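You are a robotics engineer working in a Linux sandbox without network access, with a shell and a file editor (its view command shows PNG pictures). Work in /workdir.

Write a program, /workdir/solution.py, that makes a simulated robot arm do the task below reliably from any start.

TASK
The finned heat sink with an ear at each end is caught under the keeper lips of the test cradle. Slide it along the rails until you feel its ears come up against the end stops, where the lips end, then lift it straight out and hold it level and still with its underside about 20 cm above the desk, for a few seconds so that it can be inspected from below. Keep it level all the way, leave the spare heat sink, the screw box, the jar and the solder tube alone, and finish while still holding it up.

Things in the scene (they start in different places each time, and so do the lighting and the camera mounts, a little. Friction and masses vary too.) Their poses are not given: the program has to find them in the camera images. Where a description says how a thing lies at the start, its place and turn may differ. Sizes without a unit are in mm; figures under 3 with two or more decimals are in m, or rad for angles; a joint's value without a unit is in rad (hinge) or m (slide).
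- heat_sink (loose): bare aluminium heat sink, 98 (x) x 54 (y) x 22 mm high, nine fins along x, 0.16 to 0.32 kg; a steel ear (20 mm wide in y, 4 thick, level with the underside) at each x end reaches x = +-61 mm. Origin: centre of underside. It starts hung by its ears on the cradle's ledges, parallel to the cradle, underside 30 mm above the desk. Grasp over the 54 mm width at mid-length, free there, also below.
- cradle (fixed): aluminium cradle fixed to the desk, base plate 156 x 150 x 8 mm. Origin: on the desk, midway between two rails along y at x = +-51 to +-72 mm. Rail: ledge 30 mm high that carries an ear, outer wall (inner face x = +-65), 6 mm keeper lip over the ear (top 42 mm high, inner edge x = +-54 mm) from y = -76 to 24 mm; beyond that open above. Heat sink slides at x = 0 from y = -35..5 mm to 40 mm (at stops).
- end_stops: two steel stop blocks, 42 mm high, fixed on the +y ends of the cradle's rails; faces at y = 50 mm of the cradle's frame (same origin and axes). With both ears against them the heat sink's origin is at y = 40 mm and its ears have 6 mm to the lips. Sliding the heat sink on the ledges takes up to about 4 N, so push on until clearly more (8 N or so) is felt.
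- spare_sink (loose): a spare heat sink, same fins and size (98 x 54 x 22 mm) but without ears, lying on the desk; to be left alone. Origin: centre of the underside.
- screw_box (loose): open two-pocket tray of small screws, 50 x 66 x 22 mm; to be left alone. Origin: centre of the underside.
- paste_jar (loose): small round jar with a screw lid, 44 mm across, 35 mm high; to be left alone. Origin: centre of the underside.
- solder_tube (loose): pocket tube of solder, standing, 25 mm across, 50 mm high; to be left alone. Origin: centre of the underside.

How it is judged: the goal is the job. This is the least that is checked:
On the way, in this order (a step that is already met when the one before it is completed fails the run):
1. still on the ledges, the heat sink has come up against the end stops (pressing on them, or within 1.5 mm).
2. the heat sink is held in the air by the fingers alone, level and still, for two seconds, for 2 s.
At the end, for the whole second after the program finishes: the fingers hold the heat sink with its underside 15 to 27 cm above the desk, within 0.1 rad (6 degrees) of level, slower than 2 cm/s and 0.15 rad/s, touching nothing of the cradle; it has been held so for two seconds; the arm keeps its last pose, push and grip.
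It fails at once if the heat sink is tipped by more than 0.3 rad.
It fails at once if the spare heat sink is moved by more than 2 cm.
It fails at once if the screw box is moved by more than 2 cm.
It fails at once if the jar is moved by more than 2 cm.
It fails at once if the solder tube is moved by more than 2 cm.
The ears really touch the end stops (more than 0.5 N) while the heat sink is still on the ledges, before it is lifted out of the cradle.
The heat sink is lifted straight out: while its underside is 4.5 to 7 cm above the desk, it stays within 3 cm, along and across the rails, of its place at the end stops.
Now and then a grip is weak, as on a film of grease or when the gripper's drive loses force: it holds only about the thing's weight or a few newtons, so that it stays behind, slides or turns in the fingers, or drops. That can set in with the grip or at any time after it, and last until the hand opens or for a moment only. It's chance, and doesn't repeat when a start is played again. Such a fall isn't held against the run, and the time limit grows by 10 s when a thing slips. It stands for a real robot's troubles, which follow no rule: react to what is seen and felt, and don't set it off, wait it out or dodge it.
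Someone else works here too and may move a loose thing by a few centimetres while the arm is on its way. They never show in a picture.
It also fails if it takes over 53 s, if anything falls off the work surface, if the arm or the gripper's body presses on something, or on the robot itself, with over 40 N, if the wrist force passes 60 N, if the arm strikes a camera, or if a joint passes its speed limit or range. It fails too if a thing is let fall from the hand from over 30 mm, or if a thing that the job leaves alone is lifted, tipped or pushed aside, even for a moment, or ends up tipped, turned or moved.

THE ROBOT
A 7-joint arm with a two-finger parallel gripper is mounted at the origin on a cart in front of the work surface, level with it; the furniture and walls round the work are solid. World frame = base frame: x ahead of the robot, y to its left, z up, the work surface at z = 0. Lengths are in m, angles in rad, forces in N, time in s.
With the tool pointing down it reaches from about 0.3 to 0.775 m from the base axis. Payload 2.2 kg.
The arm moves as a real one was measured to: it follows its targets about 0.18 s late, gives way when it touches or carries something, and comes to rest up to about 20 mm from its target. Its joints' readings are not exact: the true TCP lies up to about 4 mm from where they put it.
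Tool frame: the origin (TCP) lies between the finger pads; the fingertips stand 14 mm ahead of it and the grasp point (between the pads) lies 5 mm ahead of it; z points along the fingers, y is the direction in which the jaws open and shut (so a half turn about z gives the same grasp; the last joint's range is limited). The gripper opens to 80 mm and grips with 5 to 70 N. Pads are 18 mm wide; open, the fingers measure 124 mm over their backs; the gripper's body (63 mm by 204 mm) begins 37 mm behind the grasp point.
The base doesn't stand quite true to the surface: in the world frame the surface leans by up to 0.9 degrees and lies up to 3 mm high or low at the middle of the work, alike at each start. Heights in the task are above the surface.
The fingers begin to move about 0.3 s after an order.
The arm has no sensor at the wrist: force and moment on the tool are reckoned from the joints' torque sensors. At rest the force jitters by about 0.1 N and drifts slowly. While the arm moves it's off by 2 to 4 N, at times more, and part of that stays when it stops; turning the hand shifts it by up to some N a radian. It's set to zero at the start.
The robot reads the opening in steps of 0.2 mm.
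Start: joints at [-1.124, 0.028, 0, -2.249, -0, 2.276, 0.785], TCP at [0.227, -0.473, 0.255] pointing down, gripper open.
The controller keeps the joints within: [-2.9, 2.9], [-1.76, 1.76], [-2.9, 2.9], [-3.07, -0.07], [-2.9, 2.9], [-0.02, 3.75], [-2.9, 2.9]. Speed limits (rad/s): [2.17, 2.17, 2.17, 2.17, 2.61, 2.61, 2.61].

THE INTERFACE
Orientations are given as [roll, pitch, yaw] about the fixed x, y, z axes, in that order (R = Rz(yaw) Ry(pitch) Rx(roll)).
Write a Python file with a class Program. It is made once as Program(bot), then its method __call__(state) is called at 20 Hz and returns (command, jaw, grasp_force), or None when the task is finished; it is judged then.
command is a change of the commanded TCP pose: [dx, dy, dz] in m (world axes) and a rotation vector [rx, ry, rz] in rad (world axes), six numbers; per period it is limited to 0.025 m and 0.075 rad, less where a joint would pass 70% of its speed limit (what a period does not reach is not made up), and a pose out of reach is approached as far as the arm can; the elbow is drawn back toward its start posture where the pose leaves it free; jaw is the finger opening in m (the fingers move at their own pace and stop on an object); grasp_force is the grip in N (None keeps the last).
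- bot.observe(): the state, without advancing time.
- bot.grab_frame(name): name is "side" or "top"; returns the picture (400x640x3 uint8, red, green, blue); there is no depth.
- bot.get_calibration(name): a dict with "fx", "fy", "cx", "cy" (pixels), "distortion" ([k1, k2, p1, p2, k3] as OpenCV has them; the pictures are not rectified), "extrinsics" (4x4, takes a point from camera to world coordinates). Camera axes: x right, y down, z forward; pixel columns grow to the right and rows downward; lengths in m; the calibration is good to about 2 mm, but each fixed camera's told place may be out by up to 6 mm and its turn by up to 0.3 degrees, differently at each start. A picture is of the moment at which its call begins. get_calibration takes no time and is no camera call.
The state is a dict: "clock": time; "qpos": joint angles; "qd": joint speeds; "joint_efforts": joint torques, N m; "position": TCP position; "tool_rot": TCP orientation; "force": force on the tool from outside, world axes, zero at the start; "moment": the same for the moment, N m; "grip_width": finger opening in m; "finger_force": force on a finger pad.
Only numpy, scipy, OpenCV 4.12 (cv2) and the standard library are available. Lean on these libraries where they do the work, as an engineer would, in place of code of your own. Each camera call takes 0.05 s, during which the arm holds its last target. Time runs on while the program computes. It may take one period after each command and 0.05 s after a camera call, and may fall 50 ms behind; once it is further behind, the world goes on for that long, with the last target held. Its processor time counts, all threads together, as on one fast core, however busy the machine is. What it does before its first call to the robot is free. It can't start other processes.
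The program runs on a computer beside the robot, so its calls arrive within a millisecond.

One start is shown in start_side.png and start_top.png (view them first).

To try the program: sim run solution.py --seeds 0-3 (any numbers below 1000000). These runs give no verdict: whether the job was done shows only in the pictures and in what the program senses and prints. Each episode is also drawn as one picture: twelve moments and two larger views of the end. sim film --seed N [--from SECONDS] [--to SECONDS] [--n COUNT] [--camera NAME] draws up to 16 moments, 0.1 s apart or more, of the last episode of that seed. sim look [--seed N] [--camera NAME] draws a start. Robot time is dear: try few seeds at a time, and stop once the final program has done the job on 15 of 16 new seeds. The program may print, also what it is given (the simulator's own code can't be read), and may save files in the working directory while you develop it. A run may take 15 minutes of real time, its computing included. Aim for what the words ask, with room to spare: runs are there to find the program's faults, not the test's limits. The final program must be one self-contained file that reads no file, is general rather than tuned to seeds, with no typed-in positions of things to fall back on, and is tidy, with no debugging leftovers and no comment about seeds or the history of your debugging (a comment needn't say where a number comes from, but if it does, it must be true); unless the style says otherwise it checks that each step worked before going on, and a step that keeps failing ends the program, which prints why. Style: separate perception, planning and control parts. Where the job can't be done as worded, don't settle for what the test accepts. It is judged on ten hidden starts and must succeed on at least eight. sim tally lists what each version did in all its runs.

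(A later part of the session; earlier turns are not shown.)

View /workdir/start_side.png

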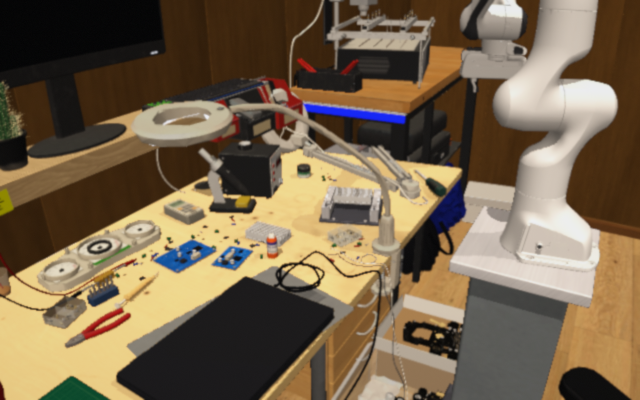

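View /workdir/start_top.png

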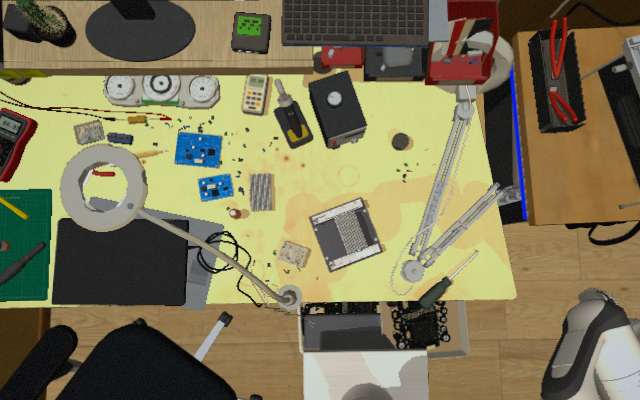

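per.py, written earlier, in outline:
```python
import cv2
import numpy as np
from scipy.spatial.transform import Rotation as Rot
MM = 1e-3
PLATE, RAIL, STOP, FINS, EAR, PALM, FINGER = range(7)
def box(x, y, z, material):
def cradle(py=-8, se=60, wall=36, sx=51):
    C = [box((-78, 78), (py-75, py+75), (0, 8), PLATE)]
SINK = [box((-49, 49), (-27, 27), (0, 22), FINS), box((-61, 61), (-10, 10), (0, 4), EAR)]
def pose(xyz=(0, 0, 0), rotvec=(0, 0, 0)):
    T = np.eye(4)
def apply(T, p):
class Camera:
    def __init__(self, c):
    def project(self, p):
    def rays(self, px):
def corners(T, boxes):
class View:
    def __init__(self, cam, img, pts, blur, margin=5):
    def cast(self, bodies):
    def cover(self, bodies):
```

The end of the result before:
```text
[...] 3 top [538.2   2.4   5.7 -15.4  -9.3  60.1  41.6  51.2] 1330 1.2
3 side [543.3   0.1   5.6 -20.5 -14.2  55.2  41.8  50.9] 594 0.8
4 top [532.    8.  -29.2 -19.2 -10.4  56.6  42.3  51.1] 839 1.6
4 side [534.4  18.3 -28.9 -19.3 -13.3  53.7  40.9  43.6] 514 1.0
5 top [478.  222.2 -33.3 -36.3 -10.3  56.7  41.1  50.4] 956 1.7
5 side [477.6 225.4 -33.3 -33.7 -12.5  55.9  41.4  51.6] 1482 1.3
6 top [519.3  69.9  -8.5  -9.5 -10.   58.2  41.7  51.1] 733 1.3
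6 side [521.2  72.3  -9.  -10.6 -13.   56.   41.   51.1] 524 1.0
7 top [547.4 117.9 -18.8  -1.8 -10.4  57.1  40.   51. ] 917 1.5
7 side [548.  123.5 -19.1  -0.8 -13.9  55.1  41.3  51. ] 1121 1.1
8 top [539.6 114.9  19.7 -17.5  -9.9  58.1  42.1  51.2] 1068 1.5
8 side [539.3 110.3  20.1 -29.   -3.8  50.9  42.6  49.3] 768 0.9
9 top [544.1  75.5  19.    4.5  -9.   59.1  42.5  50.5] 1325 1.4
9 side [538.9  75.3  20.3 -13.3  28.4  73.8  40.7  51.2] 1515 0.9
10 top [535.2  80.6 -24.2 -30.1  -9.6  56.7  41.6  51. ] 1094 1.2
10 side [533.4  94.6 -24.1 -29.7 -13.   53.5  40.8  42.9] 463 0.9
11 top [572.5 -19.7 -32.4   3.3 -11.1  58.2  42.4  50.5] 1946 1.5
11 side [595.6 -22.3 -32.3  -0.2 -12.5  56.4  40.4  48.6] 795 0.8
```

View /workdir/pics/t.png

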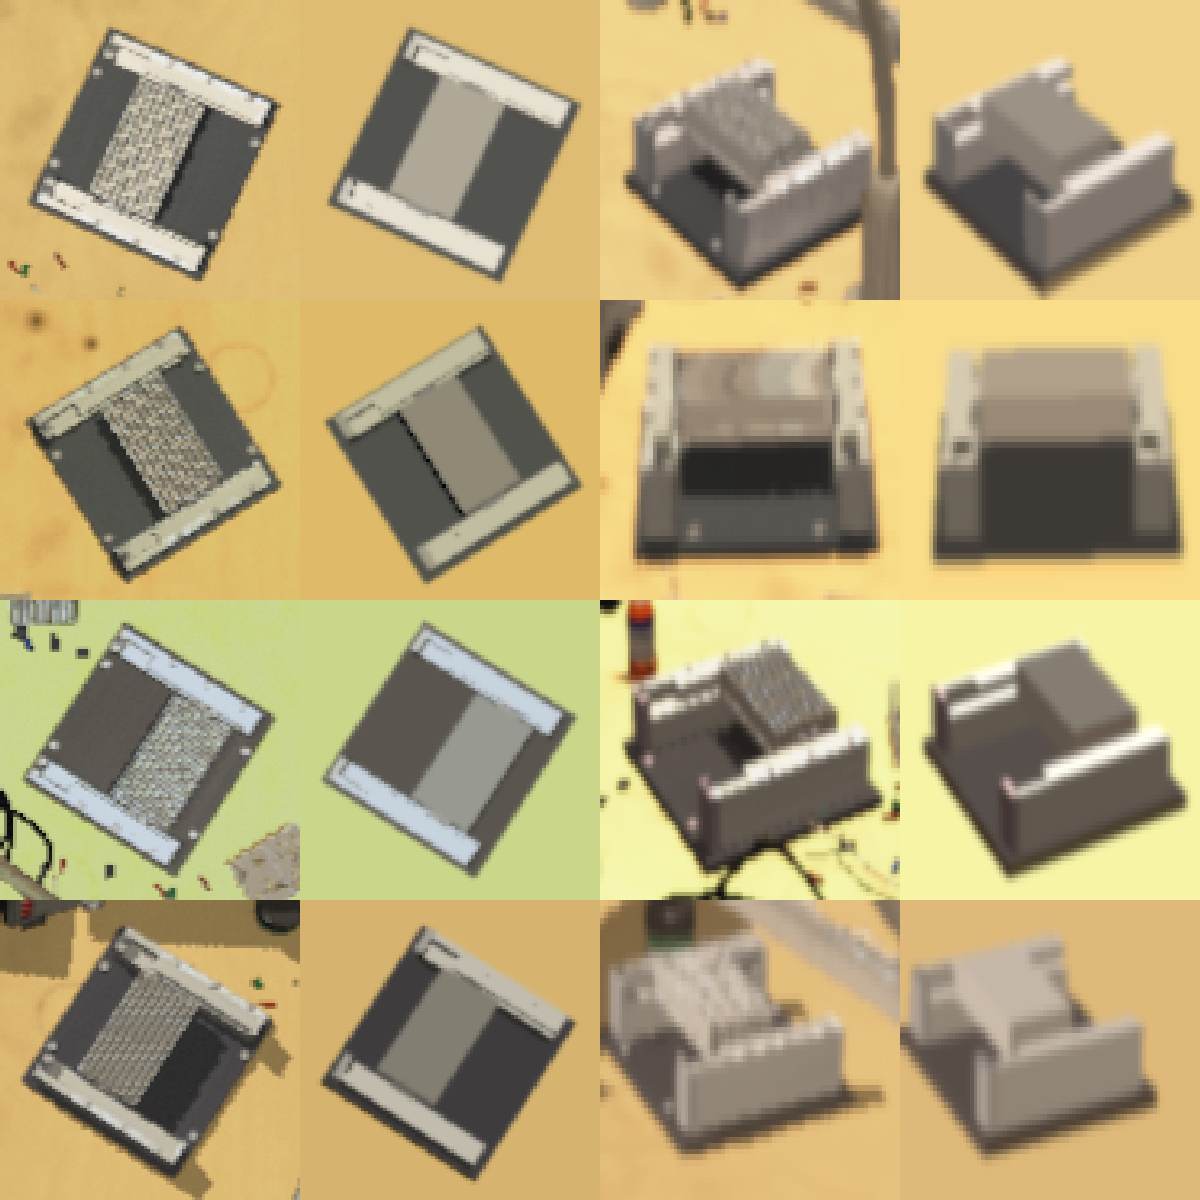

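```bash
cd /workdir; mkdir -p log; cat > t1_tail.py <<'E'
import pickle
def coarse(img,c):
    X,Y=np.meshgrid(np.arange(.25,.85,.003),np.arange(-.35,.45,.003),indexing='ij')
    g=cv2.remap(img.astype(np.float32),c.project(np.dstack([X,Y,0*X+.025])).astype(np.float32),None,cv2.INTER_LINEAR)
    f=np.log(g+10); f=np.dstack([f.mean(2), 2*(f[...,1]-f[...,2])])
    best=(-1,)
    X,Y=np.meshgrid(np.arange(-40,41)*3.,np.arange(-40,41)*3.,indexing='ij')
    for a in np.radians(np.arange(-60,60,4)):
        x=np.cos(a)*X+np.sin(a)*Y;y=-np.sin(a)*X+np.cos(a)*Y
        t=np.zeros((81,81,2),np.float32);pl=(abs(x)<78)&(abs(y)<75);t[pl]=(-1,-.7);t[pl&(abs(x)>51)&(abs(x)<72)]=(0,-.7);t[(abs(x)<49)&(abs(y+5)<27)]=(-.3,-.7)
        r=cv2.matchTemplate(f.astype(np.float32),t,cv2.TM_CCOEFF_NORMED);_,m,_,l=cv2.minMaxLoc(r)
        if m>best[0]:best=(m,a,.25+.003*(l[1]+40),-.35+.003*(l[0]+40))
    return best[1:]
CR=cradle(-10,58,42,51)
class Program:
    def __init__(s,bot):
        s.bot=bot;s.g=s.run();s.log=[];s.fr=[];s.jaw=.08;s.tag='';s.ki=2.
    def __call__(s,st):
        s.st=st;s.p=np.array(st['position']);s.R=Rot.from_euler('xyz',st['tool_rot'])
        if not s.log:
            s.cp=s.p.copy();s.cR=s.R;s.rp=s.p.copy();s.rR=s.R;s.trim=np.zeros(6);s.hist=[(s.p,s.R)]*4
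        try: next(s.g)
        except StopIteration:
            pickle.dump((s.log,s.fr,s.cal,s.est),open('log/%.5f.pkl'%s.cal['top']['extrinsics'][0,3],'wb'));return None
        s.hist=s.hist[1:]+[(s.rp.copy(),s.rR)];hp,hR=s.hist[0]
        s.trim+=.05*s.ki*np.r_[hp-s.p,(hR*s.R.inv()).as_rotvec()]
        p=s.rp+s.trim[:3];R=Rot.from_rotvec(s.trim[3:])*s.rR
        c=np.r_[p-s.cp,(R*s.cR.inv()).as_rotvec()];s.cp=p;s.cR=R
        s.log.append(dict(st,ref=s.rp.copy(),cmd=p,tag=s.tag,trim=s.trim.copy(),rerr=(hR*s.R.inv()).as_rotvec()))
        return c,s.jaw,60.
    def snap(s): s.fr.append((s.tag,s.bot.observe(),s.bot.grab_frame('top'),s.bot.grab_frame('side')))
    def move(s,p,R,T,tag):
        s.tag=tag;p0=s.rp.copy();R0=s.rR;w=(R*R0.inv()).as_rotvec()
        n=int(T*20)
        for k in range(1,n+1):
            u=k/n;u=u**3*(10-15*u+6*u*u);s.rp=p0+(p-p0)*u;s.rR=Rot.from_rotvec(w*u)*R0
            yield
    def wait(s,T,tag):
        s.tag=tag
        for k in range(int(T*20)): yield
    def run(s):
        s.cal={n:s.bot.get_calibration(n) for n in('top','side')};s.snap();s.snap()
        cam=Camera(s.cal['top']);img=s.fr[0][2];a,x,y=coarse(img,cam)
        def scene(p):
            T=pose((p[0],p[1],0),(0,0,p[2]));return [(T,CR),(T@pose((0,p[3],.03)),SINK)]
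        p=[x-.01*np.sin(a),y+.01*np.cos(a),a,-.015]
        p=fit(View(cam,img,corners(*scene(p)[0]),.5),scene,p,[.001,.001,.015,.002],10)[0];s.est=p;print(p)
        T,S=[b[0] for b in scene(p)];R=Rot.from_euler('xyz',[np.pi,0,p[2]]);ey=T[:3,1];Z=np.array([0,0,1.])
        g=S[:3,3]+Z*.016
        yield
        s.ki=0.
        yield from s.move(g+[0,-.2,.15],R,2.,'way');s.ki=2.;yield from s.wait(1,'w');s.snap()
        yield from s.move(g+Z*.06,R,1.5,'hover');yield from s.wait(1.5,'w');s.snap()
        s.tag='down';f0=s.st['force'].copy()
        for _ in s.move(g,R,1.5,'down'):
            if s.st['force'][2]-f0[2]>10: print('hit');return
            yield
        yield from s.wait(1,'w');s.snap();s.ki=0;s.jaw=0.
        yield from s.wait(1.5,'close');s.snap();f0=s.st['force'].copy();s.tag='slide'
        for k in range(160):
            s.rp=s.rp+ey*.001
            if (f0-s.st['force'])@ey>13:break
            yield
        yield from s.wait(.7,'press');s.snap()
        q=s.rp-ey*((s.rp-s.p)@ey+.002)
        yield from s.move(q,R,.5,'back');s.ki=2.;yield from s.wait(.7,'w')
        for _ in s.move(q+Z*.03,R,1.5,'lift1'):
            if f0[2]-s.st['force'][2]>15: print('caught');return
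            yield
        s.snap();yield from s.move(q+Z*.08,R,1,'lift2');s.snap()
        yield from s.move(q+Z*.17,R,1.5,'lift3');yield from s.wait(1,'hold');s.snap();yield from s.wait(2,'hold');s.snap()
E
cat per.py t1_tail.py > t1.py; sim run t1.py --seeds 0,11 ; ls log pics
```

```text
seed 0: ran (17.73 s, 0.33 s of it while the program computed)
  peaks (forces smoothed over 0.04 s; joint_speed as a share of its limit): {'wrist_N': 14.88, 'joint_speed': 0.31}
  printed:
    [ 0.45453166  0.10505349 -0.42392382 -0.00276759]
    caught
seed 11: ran (18.22 s, 0.38 s of it while the program computed)
  peaks (forces smoothed over 0.04 s; joint_speed as a share of its limit): {'wrist_N': 20.16, 'joint_speed': 0.22}
  printed:
    [ 0.57220467 -0.02046398 -0.56560538  0.00399794]
    caught
seed 0 drawn, picture: /workdir/pics/film_14_0.png
seed 11 drawn, picture: /workdir/pics/film_14_11.png
2 run
log:
0.38603.pkl
0.40871.pkl

pics:
film_14_0.png
film_14_11.png
look_1.png
look_2.png
s.png
t.png
```

```bash
cd /workdir; cat > pl.py <<'E'
import pickle,sys,numpy as np,cv2
from scipy.spatial.transform import Rotation as Rot
np.set_printoptions(precision=1,suppress=True,linewidth=200,formatter={'float':lambda x:'%6.1f'%x})
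for f in sys.argv[1:]:
    log,fr,cal,est=pickle.load(open(f,'rb'));R=Rot.from_rotvec([0,0,est[2]]).as_matrix();o=np.r_[est[:2],0]
    for l in log[30::4]: print('%5.2f %6s'%(l['clock'],l['tag']),(l['position']-o)@R*1e3,(l['ref']-o)@R*1e3,l['trim'][:3]@R*1e3,l['force']@R,l['rerr']@R*1e3,l['moment']@R*100,'%.1f %.1f'%(l['grip_width']*1e3,l['finger_force']))
E
python3 pl.py log/0.40871.pkl;python3 pl.py log/0.38603.pkl | tail -55
```

View /workdir/pics/film_14_0.png

```text
 2.03    way [  72.3 -295.6  208.8] [  76.8 -230.1  201.9] [   0.0    0.0    0.0] [  -4.9   -1.1   -2.3] [   4.0   -9.8   25.2] [ -34.1   88.8   20.2] 79.9 0.0
 2.23    way [  72.4 -236.6  205.0] [  80.9 -196.6  197.5] [   0.0    0.0    0.0] [  -6.8   -2.7   -1.4] [   6.9   -0.6   14.9] [ -60.0  118.0   28.5] 79.9 0.0
 2.43    way [  71.0 -201.3  198.9] [  82.2 -185.6  196.1] [   0.0    0.0    0.0] [  -6.5   -3.4   -1.5] [   0.7    0.6    3.2] [ -69.9  111.1   25.9] 79.9 0.0
 2.63      w [  73.0 -187.5  196.0] [  82.3 -185.1  196.0] [   1.9    0.6   -0.0] [  -4.8   -3.6   -1.4] [  -5.3   -2.3   -8.2] [ -72.6   81.5   19.9] 79.9 0.0
 2.83      w [  75.6 -186.3  195.6] [  82.3 -185.1  196.0] [   5.0    1.1    0.1] [  -5.7   -3.8   -1.5] [  -5.5   -2.0  -10.8] [ -72.4   98.8   25.0] 79.9 0.0
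 3.03      w [  79.0 -186.5  196.0] [  82.3 -185.1  196.0] [   6.8    1.7    0.2] [  -5.4   -2.7   -1.9] [  -4.0    0.4   -7.2] [ -54.2   95.9   24.4] 79.9 0.0
 3.23      w [  81.3 -185.7  195.8] [  82.3 -185.1  196.0] [   7.5    2.0    0.2] [  -4.9   -3.0   -1.7] [  -3.2    1.2   -3.8] [ -58.3   85.3   21.0] 79.9 0.0
 3.43      w [  82.4 -185.0  195.5] [  82.3 -185.1  196.0] [   7.6    2.1    0.4] [  -5.4   -3.3   -1.5] [  -2.7    1.4   -1.6] [ -62.8   95.6   24.3] 79.9 0.0
 3.73  hover [  82.9 -184.8  195.6] [  82.0 -184.6  195.8] [   7.4    2.0    0.6] [  -5.7   -3.1   -1.6] [  -2.0    1.7   -0.2] [ -60.5  100.8   25.5] 79.9 0.0
 3.93  hover [  82.8 -184.5  195.5] [  77.5 -174.5  190.8] [   7.1    2.1    0.6] [  -5.8   -3.5   -1.4] [  -1.8    1.7    0.3] [ -64.2  101.9   25.2] 79.9 0.0
 4.13  hover [  80.4 -176.7  193.0] [  65.0 -146.8  177.1] [   5.7    4.0   -0.5] [  -4.2   -4.5   -0.5] [  -0.5   -3.1    1.8] [ -74.2   73.6   17.4] 79.9 0.0
 4.33  hover [  72.8 -150.4  182.5] [  46.3 -105.3  156.6] [   1.9    8.5   -3.9] [  -4.7   -4.5   -1.5] [   1.0   -4.7    3.7] [ -79.6   84.7   21.4] 79.9 0.0
 4.53  hover [  52.4 -105.7  159.8] [  26.1  -60.6  134.6] [  -3.1   13.6   -7.8] [  -4.2   -4.9    0.9] [   4.6   -2.5    2.3] [ -76.9   72.5   15.9] 79.9 0.0
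 4.73  hover [  25.3  -54.8  133.6] [  10.0  -25.0  117.0] [  -5.8   16.6  -10.1] [  -5.3   -3.3   -0.1] [   7.7   -0.3   -1.4] [ -59.3   92.7   21.4] 79.9 0.0
 4.93  hover [  -0.3  -16.1  110.8] [   1.6   -6.3  107.7] [  -4.6   16.5  -10.1] [  -5.8   -2.5   -1.9] [   6.1   -1.5   -3.5] [ -52.9   97.2   21.9] 79.9 0.0
 5.13  hover [ -12.4    4.9   99.1] [  -0.0   -2.8  106.0] [   0.2   13.8   -7.5] [  -6.0   -4.1   -0.9] [   1.9   -6.4   -3.4] [ -73.3   97.1   20.9] 79.9 0.0
 5.33      w [  -7.9    7.3   98.1] [  -0.0   -2.8  106.0] [   4.4    9.6   -4.2] [  -7.3   -3.5   -1.6] [   0.9   -3.0    2.0] [ -64.5  125.5   30.5] 79.9 0.0
 5.53      w [  -0.8    3.0   99.5] [  -0.0   -2.8  106.0] [   5.7    6.6   -1.5] [  -6.1   -3.4   -1.2] [   1.2    3.7   16.6] [ -59.6  108.1   25.5] 79.9 0.0
 5.73      w [   1.9    0.7   99.6] [  -0.0   -2.8  106.0] [   5.2    5.0    1.1] [  -6.1   -3.1   -1.0] [   3.2    6.3   21.4] [ -55.8  107.2   24.3] 79.9 0.0
 5.93      w [   2.4    0.0   99.5] [  -0.0   -2.8  106.0] [   4.3    3.8    3.7] [  -6.2   -2.7   -1.4] [   4.3    6.6   13.3] [ -50.2  109.5   25.2] 79.9 0.0
 6.13      w [   3.2    0.1  100.8] [  -0.0   -2.8  106.0] [   3.2    2.7    6.0] [  -6.4   -2.9   -2.4] [   0.2    6.3    6.3] [ -58.6  111.9   27.7] 79.9 0.0
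 6.33      w [   4.3    0.6  103.3] [  -0.0   -2.8  106.0] [   1.6    1.4    7.4] [  -5.7   -2.7   -2.8] [  -4.6    8.6    2.2] [ -58.6  102.1   23.5] 79.9 0.0
 6.53      w [   4.3    0.5  105.0] [  -0.0   -2.8  106.0] [  -0.1    0.1    8.1] [  -5.3   -2.9   -2.6] [  -4.4    7.3    0.2] [ -60.3   95.5   22.6] 79.9 0.0
 6.83   down [   3.6   -0.1  106.2] [  -0.0   -2.8  105.8] [  -1.7   -1.1    8.2] [  -5.6   -2.3   -2.7] [  -1.1    3.3   -0.6] [ -52.0   98.1   24.4] 79.9 0.0
 7.03   down [   3.1   -0.5  106.0] [  -0.0   -2.8  102.5] [  -3.0   -2.1    8.0] [  -5.4   -2.3   -2.6] [  -0.2    2.1   -0.5] [ -49.4   96.0   23.6] 79.9 0.0
 7.23   down [   1.2   -2.3  104.4] [  -0.0   -2.8   93.4] [  -3.9   -2.6    7.2] [  -5.1   -1.1   -1.4] [   3.7   -1.4   -0.4] [ -23.2   89.1   22.8] 79.9 0.0
 7.43   down [  -2.3   -5.2  101.2] [  -0.0   -2.8   79.7] [  -3.5   -2.1    4.0] [  -4.1   -2.4   -1.0] [  10.6   -6.8   -1.0] [ -42.7   69.6   17.5] 79.9 0.0
 7.63   down [  -4.0   -5.9   91.0] [  -0.0   -2.8   65.0] [  -2.1   -0.8   -1.7] [  -4.6   -1.3   -0.3] [   6.2   -5.1   -0.9] [ -22.2   77.3   20.1] 79.9 0.0
 7.83   down [  -5.8   -6.6   70.5] [  -0.0   -2.8   53.3] [  -0.1    0.5   -6.4] [  -4.3   -1.2    0.1] [  -1.1   -5.8    0.9] [ -17.4   72.5   19.8] 79.9 0.0
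 8.03   down [  -7.7   -7.8   51.0] [  -0.0   -2.8   47.2] [   2.8    2.4   -7.6] [  -4.7   -2.0    0.2] [  -3.5   -8.5    2.6] [ -26.7   76.5   19.7] 79.9 0.0
 8.23   down [  -5.1   -5.9   41.3] [  -0.0   -2.8   46.0] [   5.4    4.0   -6.1] [  -5.5   -2.8    0.6] [  -2.7   -8.3    2.2] [ -40.9   91.9   23.5] 79.9 0.0
 8.43      w [  -1.3   -3.3   40.3] [  -0.0   -2.8   46.0] [   6.4    4.6   -3.7] [  -6.4   -3.7    0.4] [  -2.7   -3.3    0.8] [ -58.7  109.2   29.1] 79.9 0.0
 8.63      w [   1.0   -1.8   41.6] [  -0.0   -2.8   46.0] [   6.3    4.4   -1.8] [  -6.2   -3.5   -0.4] [  -3.7    2.1   -0.5] [ -60.3  107.5   25.8] 79.9 0.0
 8.83      w [   1.6   -1.5   41.9] [  -0.0   -2.8   46.0] [   5.7    3.9   -0.1] [  -6.3   -3.4   -0.4] [  -3.0    4.0   -1.3] [ -56.7  109.6   27.3] 79.9 0.0
 9.03      w [   1.7   -1.6   41.8] [  -0.0   -2.8   46.0] [   5.1    3.4    1.5] [  -6.4   -3.5   -0.4] [  -1.9    4.7   -1.8] [ -60.5  110.9   26.8] 79.9 0.0
 9.23      w [   1.7   -1.7   41.8] [  -0.0   -2.8   46.0] [   4.4    3.0    3.2] [  -6.4   -3.5   -0.3] [  -1.2    5.1   -2.1] [ -59.2  111.5   25.5] 79.9 0.0
 9.53  close [   1.8   -1.8   41.8] [  -0.0   -2.8   46.0] [   4.4    3.0    3.2] [  -6.3   -3.4   -0.3] [  -0.6    5.5   -2.4] [ -57.7  109.3   24.0] 79.9 0.0
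 9.73  close [   1.8   -1.9   41.8] [  -0.0   -2.8   46.0] [   4.4    3.0    3.2] [  -6.3   -3.6   -0.2] [   0.1    6.0   -2.6] [ -61.6  108.0   25.6] 77.9 0.0
 9.93  close [   1.9   -1.9   41.7] [  -0.0   -2.8   46.0] [   4.4    3.0    3.2] [  -6.3   -3.8    0.0] [   0.8    6.5   -2.5] [ -62.0  106.8   25.7] 59.2 0.0
10.13  close [   2.0   -2.1   41.7] [  -0.0   -2.8   46.0] [   4.4    3.0    3.2] [  -6.2   -4.0   -0.0] [   1.2    6.8   -1.2] [ -65.6  108.8   27.7] 53.1 59.9
10.33  close [   2.0   -2.1   41.7] [  -0.0   -2.8   46.0] [   4.4    3.0    3.2] [  -6.3   -4.1    0.2] [   1.4    6.8   -1.1] [ -67.6  109.3   27.4] 53.1 59.9
10.53  close [   2.0   -2.1   41.7] [  -0.0   -2.8   46.0] [   4.4    3.0    3.2] [  -6.4   -4.1    0.2] [   1.5    6.9   -1.1] [ -67.5  112.3   28.1] 53.1 59.9
10.73  close [   2.0   -2.0   41.7] [  -0.0   -2.8   46.0] [   4.4    3.0    3.2] [  -6.5   -4.2    0.3] [   1.6    6.9   -1.1] [ -69.1  114.1   27.7] 53.1 59.9
11.03  slide [   2.0   -2.0   41.7] [   0.0   -0.8   46.0] [   4.4    3.0    3.2] [  -6.6   -4.3    0.5] [   1.7    7.0   -1.1] [ -70.5  116.3   26.5] 53.1 59.9
11.23  slide [   1.8   -1.6   41.8] [   0.0    3.2   46.0] [   4.4    3.0    3.2] [  -5.9   -4.4   -1.9] [   1.8    7.2   -1.3] [ -72.9  104.8   24.3] 53.1 59.9
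11.43  slide [   0.1    1.4   42.0] [   0.0    7.2   46.0] [   4.4    3.0    3.2] [  -5.7   -4.6   -3.4] [   0.7    7.5   -5.6] [ -80.9   98.4   21.4] 53.1 59.9
11.63  slide [  -0.6    5.4   43.0] [   0.0   11.2   46.0] [   4.4    3.0    3.2] [  -6.0   -4.6   -3.2] [  -0.9    8.8  -10.4] [ -80.3  103.4   22.5] 53.1 59.9
11.83  slide [  -0.6    8.2   43.8] [   0.0   15.2   46.0] [   4.4    3.0    3.2] [  -5.0   -4.7   -4.9] [  -0.2    8.5  -13.6] [ -86.2   91.2   19.5] 53.1 60.0
12.03  slide [  -0.5   10.5   43.8] [   0.0   19.2   46.0] [   4.4    3.0    3.2] [  -4.2   -5.1   -5.6] [   0.8    7.7  -16.1] [ -91.6   75.4   17.3] 53.1 59.9
12.23  slide [  -0.5   14.3   43.8] [   0.0   23.2   46.0] [   4.4    3.0    3.2] [  -4.5   -4.7   -5.3] [   0.5    7.6  -20.2] [ -87.5   79.5   19.5] 53.1 59.9
12.43  slide [  -0.6   18.3   43.8] [   0.0   27.2   46.0] [   4.4    3.0    3.2] [  -5.6   -4.4   -5.0] [   0.2    7.2  -24.5] [ -81.2   97.3   24.0] 53.1 59.9
12.63  slide [  -0.7   22.2   43.8] [   0.0   31.2   46.0] [   4.4    3.0    3.2] [  -5.5   -4.0   -4.8] [  -0.1    6.8  -28.8] [ -73.6   94.3   22.1] 53.1 59.9
12.83  slide [  -0.6   24.1   43.8] [   0.0   35.2   46.0] [   4.4    3.0    3.2] [  -5.1   -5.6   -4.3] [   2.5    5.1  -31.5] [-107.3   83.9   33.5] 53.1 59.9
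13.03  slide [  -0.5   24.4   43.6] [   0.0   39.2   46.0] [   4.4    3.0    3.2] [  -5.1   -7.7   -3.5] [   6.2    3.0  -32.6] [-147.9   83.8   44.5] 53.1 59.9
13.23  slide [  -0.4   24.6   43.3] [   0.0   43.2   46.0] [   4.4    3.0    3.2] [  -5.1   -9.6   -2.8] [  10.4    0.5  -33.7] [-184.4   86.1   54.6] 53.1 59.9
13.43  slide [  -0.3   24.8   43.1] [   0.0   47.2   46.0] [   4.4    3.0    3.2] [  -5.8  -11.8   -2.3] [  14.8   -2.2  -34.9] [-229.2  100.7   67.5] 53.1 59.9
13.63  slide [  -0.2   25.0   42.8] [   0.0   51.2   46.0] [   4.4    3.0    3.2] [  -5.8  -14.0   -1.5] [  19.2   -4.9  -36.0] [-273.0  103.3   78.8] 53.1 59.9
13.83  slide [  -0.1   25.2   42.8] [   0.0   55.2   46.0] [   4.4    3.0    3.2] [  -6.0  -15.9   -1.3] [  23.4   -7.3  -37.1] [-310.1  100.0   88.1] 53.1 59.8
14.03  press [   0.0   25.4   42.8] [   0.0   58.2   46.0] [   4.4    3.0    3.2] [  -6.6  -17.7   -0.4] [  27.3   -9.5  -38.2] [-347.8  109.1  101.3] 53.1 59.8
14.23  press [   0.1   25.5   42.8] [   0.0   58.2   46.0] [   4.4    3.0    3.2] [  -6.9  -18.6   -0.1] [  30.7  -11.3  -39.1] [-362.8  111.7  105.2] 53.1 59.8
14.43  press [   0.1   25.5   42.8] [   0.0   58.2   46.0] [   4.4    3.0    3.2] [  -6.8  -18.6   -0.3] [  31.3  -11.2  -39.4] [-361.0  111.1  105.2] 53.1 59.8
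14.63  press [   0.1   25.5   42.8] [   0.0   58.2   46.0] [   4.4    3.0    3.2] [  -6.9  -18.6   -0.2] [  31.5  -11.0  -39.5] [-361.9  112.5  103.6] 53.1 59.8
14.93   back [   0.1   25.5   42.8] [   0.0   47.2   46.0] [   4.4    3.0    3.2] [  -7.1  -18.2   -0.2] [  31.8  -10.8  -39.7] [-355.9  116.9  104.1] 53.1 59.8
15.13   back [   0.3   25.1   42.7] [   0.0   25.5   46.0] [   4.4    3.0    3.2] [  -8.0  -11.4   -1.6] [  32.2  -10.8  -39.0] [-220.4  131.9   74.1] 53.1 59.9
15.33      w [   1.7   24.2   42.8] [   0.0   23.5   46.0] [   4.1    3.1    3.8] [  -6.6   -3.6   -3.7] [  27.0   -9.0  -27.9] [ -53.9  107.1   25.5] 53.1 60.0
15.53      w [   3.3   24.8   43.3] [   0.0   23.5   46.0] [   2.9    2.7    5.0] [  -7.0   -4.3   -4.5] [  17.2   -2.5  -17.5] [ -72.4  114.5   27.2] 53.1 60.0
15.73      w [   3.8   25.0   43.4] [   0.0   23.5   46.0] [   1.5    2.1    6.0] [  -5.8   -3.3   -3.6] [   9.7    1.3   -7.9] [ -57.3  100.3   23.8] 53.1 60.0
15.93      w [   3.3   24.8   43.0] [   0.0   23.5   46.0] [   0.1    1.5    7.2] [  -6.2   -2.6   -3.6] [   5.1    1.6   -1.4] [ -48.4  107.8   27.6] 53.1 60.0
16.13  lift1 [   2.2   24.7   42.4] [   0.0   23.5   46.6] [  -1.0    1.1    8.5] [  -5.9   -2.5   -3.4] [   2.7    0.4    1.9] [ -43.8   99.3   24.4] 53.1 60.0
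16.33  lift1 [   1.4   24.6   42.7] [   0.0   23.5   49.7] [  -1.6    0.6   10.1] [  -5.9   -2.6   -3.3] [   1.4   -0.4    3.3] [ -45.6   99.0   25.0] 53.1 60.0
 5.58      w [  -4.4    6.8   99.0] [  -0.0    4.0  106.0] [   0.8    0.9    0.8] [   0.7    0.0    0.6] [  -0.6   -2.5   19.7] [  -1.4   -3.7    0.5] 79.9 0.0
 5.78      w [  -2.4    3.8   99.0] [  -0.0    4.0  106.0] [   2.0    0.7    3.6] [   1.5    0.3    1.1] [   2.0   -0.1   24.6] [   0.0   -4.1    0.5] 79.9 0.0
 5.97      w [  -1.6    4.0  101.1] [  -0.0    4.0  106.0] [   2.8    0.8    6.0] [   2.2   -0.2    0.8] [   2.7    4.4   21.0] [   3.5   -1.2   -5.4] 79.9 0.0
 6.17      w [  -0.4    4.3  103.8] [  -0.0    4.0  106.0] [   3.1    0.7    7.2] [   1.3   -0.3    0.6] [   2.4    9.7   10.8] [   4.0    0.7   -4.6] 79.9 0.0
 6.38      w [   0.7    3.8  105.1] [  -0.0    4.0  106.0] [   3.0    0.7    7.7] [   0.9   -0.3    0.7] [   2.9   12.9    2.0] [   3.4   -0.4   -2.7] 79.9 0.0
 6.58      w [   1.3    3.4  105.4] [  -0.0    4.0  106.0] [   2.6    0.9    8.0] [   0.7   -0.0    1.0] [   4.0   14.4   -3.4] [   3.5   -3.7   -0.8] 79.9 0.0
 6.88   down [   1.3    3.6  105.5] [  -0.0    4.0  105.8] [   2.0    1.1    8.2] [   0.4    0.2    0.5] [   2.1   13.3   -4.9] [   2.4   -1.1    1.1] 79.9 0.0
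 7.08   down [   1.1    3.8  105.4] [  -0.0    4.0  102.5] [   1.5    1.2    8.4] [   0.4    0.4    0.8] [   0.6   11.5   -3.8] [   2.3   -1.7    1.2] 79.9 0.0
 7.28   down [   0.6    3.7  105.1] [  -0.0    4.0   93.4] [   1.2    1.3    7.5] [   0.5    0.2    1.0] [   0.2    7.9   -2.1] [   3.0   -3.6    0.7] 79.9 0.0
 7.47   down [  -0.5    3.3  102.5] [  -0.0    4.0   79.7] [   1.2    1.5    3.7] [   1.7    0.0    3.0] [   2.1    3.2   -1.0] [   8.1  -11.9   -3.2] 79.9 0.0
 7.67   down [  -4.3    1.3   88.8] [  -0.0    4.0   65.0] [   2.4    2.3   -1.6] [   1.9    0.1    3.1] [   9.7  -11.7   -0.5] [   6.4  -12.3   -3.2] 79.9 0.0
 7.88   down [  -5.4    1.0   68.3] [  -0.0    4.0   53.3] [   4.5    3.5   -5.3] [   2.2    0.7    0.7] [   7.6  -12.9   -0.5] [   3.3   -2.1   -0.4] 79.9 0.0
 8.07   down [  -3.8    1.9   50.2] [  -0.0    4.0   47.2] [   6.3    4.5   -6.0] [   1.4   -0.0    1.6] [   4.1  -10.2   -0.2] [   5.0  -10.1   -2.2] 79.9 0.0
 8.28   down [  -1.3    3.2   40.9] [  -0.0    4.0   46.0] [   7.2    5.0   -4.3] [   3.0   -0.7    2.3] [   1.8   -7.1    0.0] [   7.5   -9.7   -9.5] 79.9 0.0
 8.47      w [   0.7    4.4   40.4] [  -0.0    4.0   46.0] [   7.2    5.0   -1.9] [   2.2   -1.1    1.0] [   0.4   -3.5    0.1] [   6.1   -2.5   -9.1] 79.9 0.0
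 8.68      w [   2.0    5.4   41.4] [  -0.0    4.0   46.0] [   6.5    4.6    0.1] [   1.5   -1.2    0.0] [  -0.8   -0.7    0.1] [   3.9    1.1   -8.1] 79.9 0.0
 8.88      w [   2.2    5.5   41.5] [  -0.0    4.0   46.0] [   5.7    4.0    1.9] [   1.3   -1.3   -0.0] [  -0.7   -0.2    0.0] [   4.1    2.0   -9.2] 79.9 0.0
 9.07      w [   2.2    5.4   41.5] [  -0.0    4.0   46.0] [   4.8    3.4    3.7] [   1.4   -1.4   -0.0] [  -0.5   -0.2   -0.0] [   4.3    1.8   -8.9] 79.9 0.0
 9.28      w [   2.4    5.5   41.9] [  -0.0    4.0   46.0] [   3.8    2.8    5.4] [   1.4   -1.3   -0.1] [  -0.7    0.5   -0.0] [   3.1    3.9   -9.7] 79.9 0.0
 9.57  close [   3.3    6.0   43.9] [  -0.0    4.0   46.0] [   3.8    2.8    5.4] [   1.0   -1.0   -0.5] [  -2.3    3.6   -0.1] [   1.9    3.7   -6.4] 79.9 0.0
 9.78  close [   3.4    6.0   44.1] [  -0.0    4.0   46.0] [   3.8    2.8    5.4] [   0.8   -0.8   -0.3] [  -2.3    3.8   -0.0] [   2.6    2.9   -5.3] 77.9 0.0
 9.97  close [   3.4    6.0   44.0] [  -0.0    4.0   46.0] [   3.8    2.8    5.4] [   0.7   -1.0   -0.1] [  -2.3    3.8   -0.0] [   2.9    2.9   -6.9] 59.2 0.0
10.18  close [   3.3    6.1   44.1] [  -0.0    4.0   46.0] [   3.8    2.8    5.4] [   0.6   -0.6    0.2] [  -2.3    3.8   -0.1] [   4.7    0.1   -5.3] 53.1 59.9
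10.38  close [   3.3    6.1   44.1] [  -0.0    4.0   46.0] [   3.8    2.8    5.4] [   0.7   -0.6    0.1] [  -2.2    3.8   -0.1] [   4.9   -0.3   -4.0] 53.1 59.9
10.57  close [   3.3    6.1   44.1] [  -0.0    4.0   46.0] [   3.8    2.8    5.4] [   0.7   -0.6    0.1] [  -2.2    3.8   -0.1] [   4.2   -1.9   -5.2] 53.1 59.9
10.78  close [   3.3    6.1   44.1] [  -0.0    4.0   46.0] [   3.8    2.8    5.4] [   0.7   -0.6    0.1] [  -2.2    3.8   -0.1] [   5.2   -0.3   -5.9] 53.1 59.9
11.07  slide [   3.3    6.1   44.1] [  -0.0    6.0   46.0] [   3.8    2.8    5.4] [   0.8   -0.6    0.1] [  -2.1    3.8   -0.1] [   4.1   -1.5   -5.4] 53.1 59.9
11.28  slide [   3.2    6.4   44.1] [  -0.0   10.0   46.0] [   3.8    2.8    5.4] [   1.5   -1.4    0.3] [  -1.7    4.0   -0.6] [  -6.9   -3.6   -6.6] 53.1 59.9
11.47  slide [   1.8    8.8   44.1] [  -0.0   14.0   46.0] [   3.8    2.8    5.4] [   2.4   -1.7   -0.5] [  -2.0    3.9   -4.1] [  -2.6    1.1  -10.9] 53.1 59.9
11.68  slide [   0.2   12.2   44.4] [  -0.0   18.0   46.0] [   3.8    2.8    5.4] [   2.8   -1.2   -1.7] [  -2.8    4.5   -8.9] [   1.5    1.6   -9.8] 53.1 59.9
11.88  slide [   0.2   15.3   45.4] [  -0.0   22.0   46.0] [   3.8    2.8    5.4] [   3.4   -1.7   -2.1] [  -4.6    7.0  -12.4] [  -1.4  -15.4  -12.7] 53.1 59.9
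12.07  slide [   0.2   17.9   46.0] [  -0.0   26.0   46.0] [   3.8    2.8    5.4] [   4.0   -1.4   -2.4] [  -5.6    9.1  -15.4] [ -10.1  -21.7  -10.5] 53.1 59.9
12.28  slide [   0.2   21.0   45.9] [  -0.0   30.0   46.0] [   3.8    2.8    5.4] [   4.1   -1.8   -2.3] [  -7.0   10.5  -18.6] [  -7.8  -19.9  -12.1] 53.1 59.9
12.47  slide [   0.1   25.4   45.8] [  -0.0   34.0   46.0] [   3.8    2.8    5.4] [   3.9   -1.3   -2.0] [  -9.2   12.3  -23.2] [  -4.4  -15.8  -10.2] 53.1 59.9
12.68  slide [   0.0   29.7   45.7] [  -0.0   38.0   46.0] [   3.8    2.8    5.4] [   3.8   -1.5   -3.5] [ -11.1   13.8  -27.8] [  -6.4   -4.8  -11.0] 53.1 59.9
12.88  slide [   0.1   30.6   45.7] [  -0.0   42.0   46.0] [   3.8    2.8    5.4] [   3.2   -3.9   -2.6] [  -7.7   11.6  -29.6] [ -61.7   -1.0    1.3] 53.1 59.9
13.07  slide [   0.1   30.8   45.7] [  -0.0   46.0   46.0] [   3.8    2.8    5.4] [   2.8   -5.3   -2.4] [  -4.0    9.1  -30.7] [-100.0    3.0   11.2] 53.1 59.8
13.28  slide [   0.2   31.0   45.6] [  -0.0   50.0   46.0] [   3.8    2.8    5.4] [   2.4   -7.2   -1.9] [   0.1    6.4  -31.9] [-138.0    6.3   20.8] 53.1 59.8
13.47  slide [   0.4   31.2   45.6] [  -0.0   54.0   46.0] [   3.8    2.8    5.4] [   2.3   -8.8   -1.6] [   4.2    3.5  -33.0] [-175.6   12.0   30.9] 53.1 59.8
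13.68  slide [   0.5   31.4   45.5] [  -0.0   58.0   46.0] [   3.8    2.8    5.4] [   2.0  -10.9   -1.2] [   8.3    0.6  -34.1] [-213.8   18.7   38.8] 53.1 59.8
13.88  slide [   0.6   31.6   45.4] [  -0.0   62.0   46.0] [   3.8    2.8    5.4] [   1.5  -12.8   -1.4] [  12.5   -2.3  -35.2] [-250.2   24.2   48.8] 53.1 59.7
14.07  press [   0.7   31.8   45.3] [  -0.0   64.0   46.0] [   3.8    2.8    5.4] [   1.4  -14.6   -0.5] [  16.7   -5.1  -36.3] [-287.9   26.5   59.9] 53.1 59.7
14.28  press [   0.8   31.8   45.3] [  -0.0   64.0   46.0] [   3.8    2.8    5.4] [   1.0  -14.7   -0.1] [  19.3   -6.4  -37.0] [-293.6   25.6   61.3] 53.1 59.7
14.47  press [   0.8   31.9   45.3] [  -0.0   64.0   46.0] [   3.8    2.8    5.4] [   0.9  -14.7   -0.1] [  19.6   -6.3  -37.1] [-293.2   26.0   61.3] 53.1 59.7
14.68   back [   0.8   31.9   45.3] [  -0.0   63.7   46.0] [   3.8    2.8    5.4] [   1.0  -14.7    0.1] [  19.8   -6.2  -37.3] [-292.4   25.4   61.5] 53.1 59.7
14.97   back [   0.8   31.8   45.3] [  -0.0   46.9   46.0] [   3.8    2.8    5.4] [   0.7  -13.6   -0.3] [  20.1   -6.1  -37.3] [-271.3   31.9   60.0] 53.1 59.7
15.18   back [   1.1   31.2   45.2] [  -0.0   30.2   46.0] [   3.8    2.8    5.4] [   1.0   -4.6   -2.1] [  20.5   -6.0  -36.2] [ -93.7   17.7   19.6] 53.1 59.8
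15.38      w [   3.1   30.7   45.6] [  -0.0   29.9   46.0] [   3.1    2.8    5.6] [   1.4    0.3   -2.2] [  13.2   -1.7  -26.7] [   2.6   -3.2   -0.2] 53.1 59.9
15.57      w [   3.6   31.1   45.6] [  -0.0   29.9   46.0] [   1.7    2.4    5.7] [   0.8    0.5   -2.0] [   6.4    1.6  -19.5] [   2.6    2.0    0.5] 53.1 59.9
15.78      w [   3.0   30.9   44.9] [  -0.0   29.9   46.0] [   0.4    1.9    6.0] [   2.3    0.3   -1.4] [   2.6    1.8  -13.9] [   2.1    0.6   -2.6] 53.1 59.9
15.97  lift1 [   2.4   30.6   44.2] [  -0.0   29.9   46.0] [  -0.6    1.6    6.7] [   2.2    0.5   -0.5] [   0.4    1.7  -10.4] [   3.5   -2.3   -1.9] 53.1 59.9
16.18  lift1 [   2.4   30.7   44.2] [  -0.0   29.9   47.1] [  -1.6    1.3    7.4] [   2.4    0.5   -0.4] [  -1.0    1.9   -8.3] [   4.7   -4.9   -1.4] 53.1 59.9
16.38  lift1 [   2.4   30.7   44.3] [  -0.0   29.9   50.9] [  -2.5    1.0    8.5] [   2.6    0.6   -1.0] [  -1.5    1.8   -5.6] [   3.0   -3.2   -1.5] 53.1 59.9
16.57  lift1 [   2.0   30.4   46.0] [  -0.0   29.9   57.3] [  -3.4    0.7   10.6] [   2.3    0.4   -3.2] [  -2.3    2.8   -2.3] [  -2.1    6.0   -2.2] 53.1 59.9
16.77  lift1 [   1.5   30.1   46.3] [  -0.0   29.9   64.7] [  -4.0    0.6   14.7] [   5.4    1.3  -11.1] [  -2.1    2.4   -0.2] [  19.1  -61.0   -1.3] 53.1 59.9
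```

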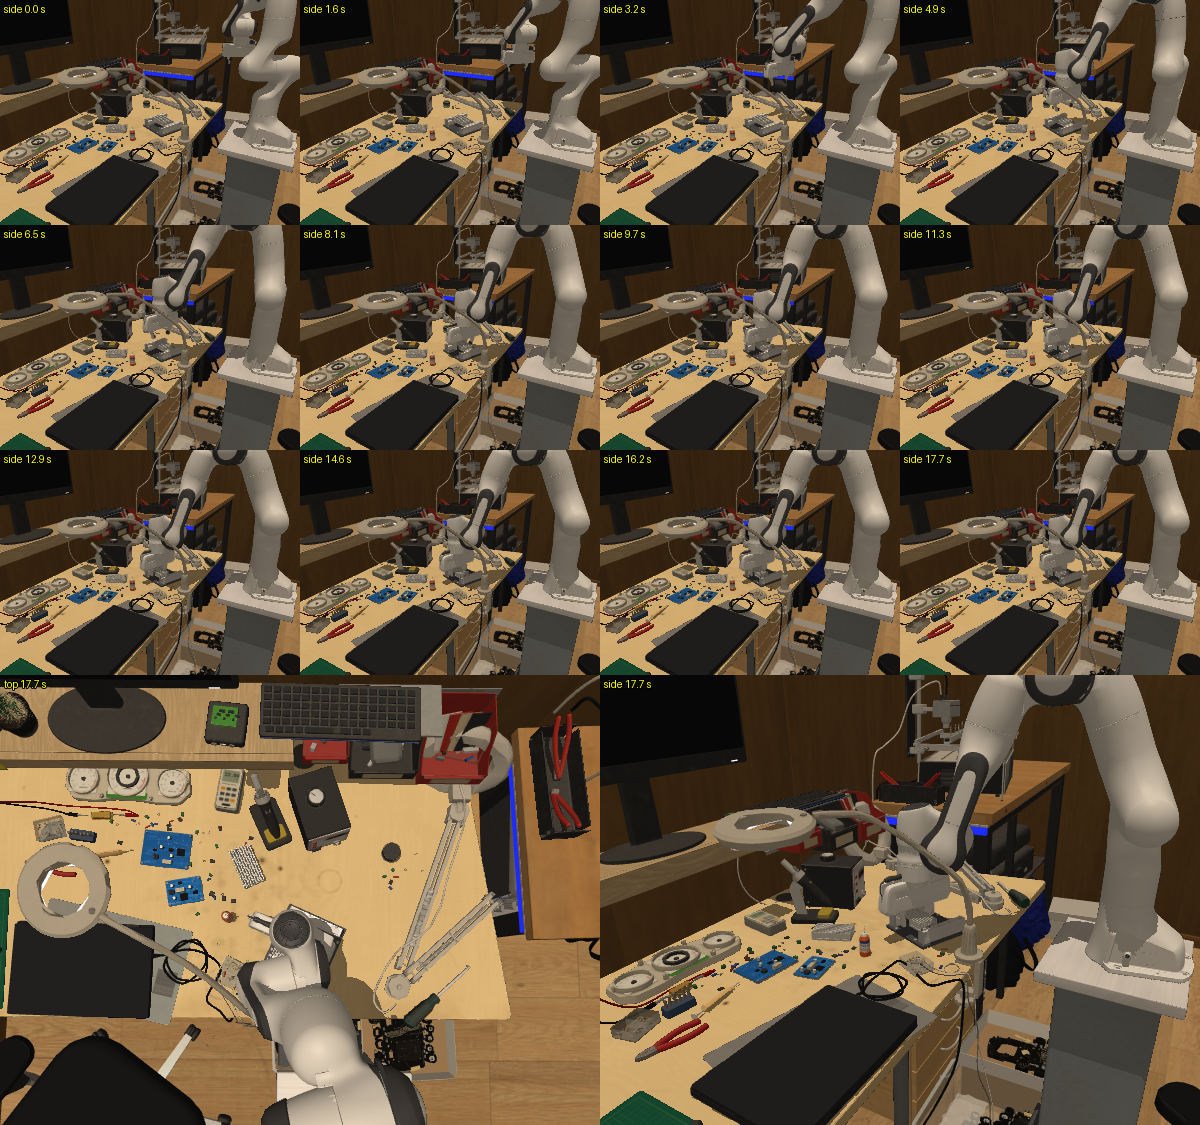

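```bash
cd /workdir; cat > fr.py <<'E'
from per import *
import pickle,sys
rows=[]
for f in sys.argv[1:]:
    log,fr,cal,est=pickle.load(open(f,'rb'))
    for n,k in(('top',2),('side',3)):
        c=Camera(cal[n]);row=[]
        for F in [fr[i] for i in(2,3,5,6)]:
            u,v=c.project(np.array(F[1]['position'])+[0,0,.02]).astype(int)
            row.append(cv2.resize(F[k][v-50:v+50,u-65:u+65,::-1],None,fx=3.6,fy=3.6,interpolation=cv2.INTER_CUBIC))
        rows.append(np.hstack(row))
cv2.imwrite('pics/t.png',np.vstack(rows))
E
python3 fr.py log/0.40871.pkl log/0.38603.pkl
cat > idn.py <<'E'
import pickle,numpy as np
from scipy.optimize import least_squares
for f in('0.40871','0.38603'):
    log=pickle.load(open(f'log/{f}.pkl','rb'))[0][1:190]
    t=np.array([l['clock'] for l in log]);c=np.array([l['cmd'] for l in log]);p=np.array([l['position'] for l in log])
    for name,g in(('az',lambda p:np.arctan2(p[:,1],p[:,0])*.5),('r',lambda p:np.hypot(p[:,0],p[:,1])),('z',lambda p:p[:,2])):
        u,y=g(c),g(p);tt=np.arange(t[0],t[-1],.005)
        def sim(a):
            L,w,z,b,o=a;uu=np.interp(tt-L,t,u)+o;x=y[0];v=0;fr=0;out=[]
            for k in uu:
                out.append(x);v+=.005*(w*w*(k-x-b*fr)-2*z*w*v);x+=.005*v;fr=np.clip(fr+.005*v/.001,-1,1)
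            return np.interp(t,tt,out)-y
        r=least_squares(sim,[.05,12,.8,.003,0],x_scale=[.01,1,.1,.001,.001]);print(name,r.x.round(4),r.fun.std())
E
python3 idn.py
```

View /workdir/pics/t.png

```text
az [ 1.12200e-01  1.03847e+01  5.66700e-01  6.00000e-04 -6.00000e-04] 0.0006905576874301838
r [ 1.94700e-01  5.16326e+01  3.68440e+00  2.80000e-03 -3.00000e-03] 0.002086849203036623
z [ 1.17900e-01  1.71092e+01  1.21050e+00  3.30000e-03 -4.40000e-03] 0.002107614135916445
az [ 1.43800e-01  1.04879e+01  4.03600e-01  4.00000e-04 -3.00000e-04] 0.0006067686459147172
r [ 1.2280e-01  8.7402e+00  6.5610e-01  2.5000e-03 -2.8000e-03] 0.0015599974744397013
z [ 1.23300e-01  1.00516e+01  5.77300e-01  3.60000e-03 -4.30000e-03] 0.0009917388347345049
/workdir/idn.py:11: RuntimeWarning: overflow encountered in scalar multiply
  out.append(x);v+=.005*(w*w*(k-x-b*fr)-2*z*w*v);x+=.005*v;fr=np.clip(fr+.005*v/.001,-1,1)
/workdir/idn.py:11: RuntimeWarning: invalid value encountered in scalar add
  out.append(x);v+=.005*(w*w*(k-x-b*fr)-2*z*w*v);x+=.005*v;fr=np.clip(fr+.005*v/.001,-1,1)
scipy/optimize/_lsq/trf.py:527: RuntimeWarning: overflow encountered in dot
  cost_new = 0.5 * np.dot(f_new, f_new)
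```

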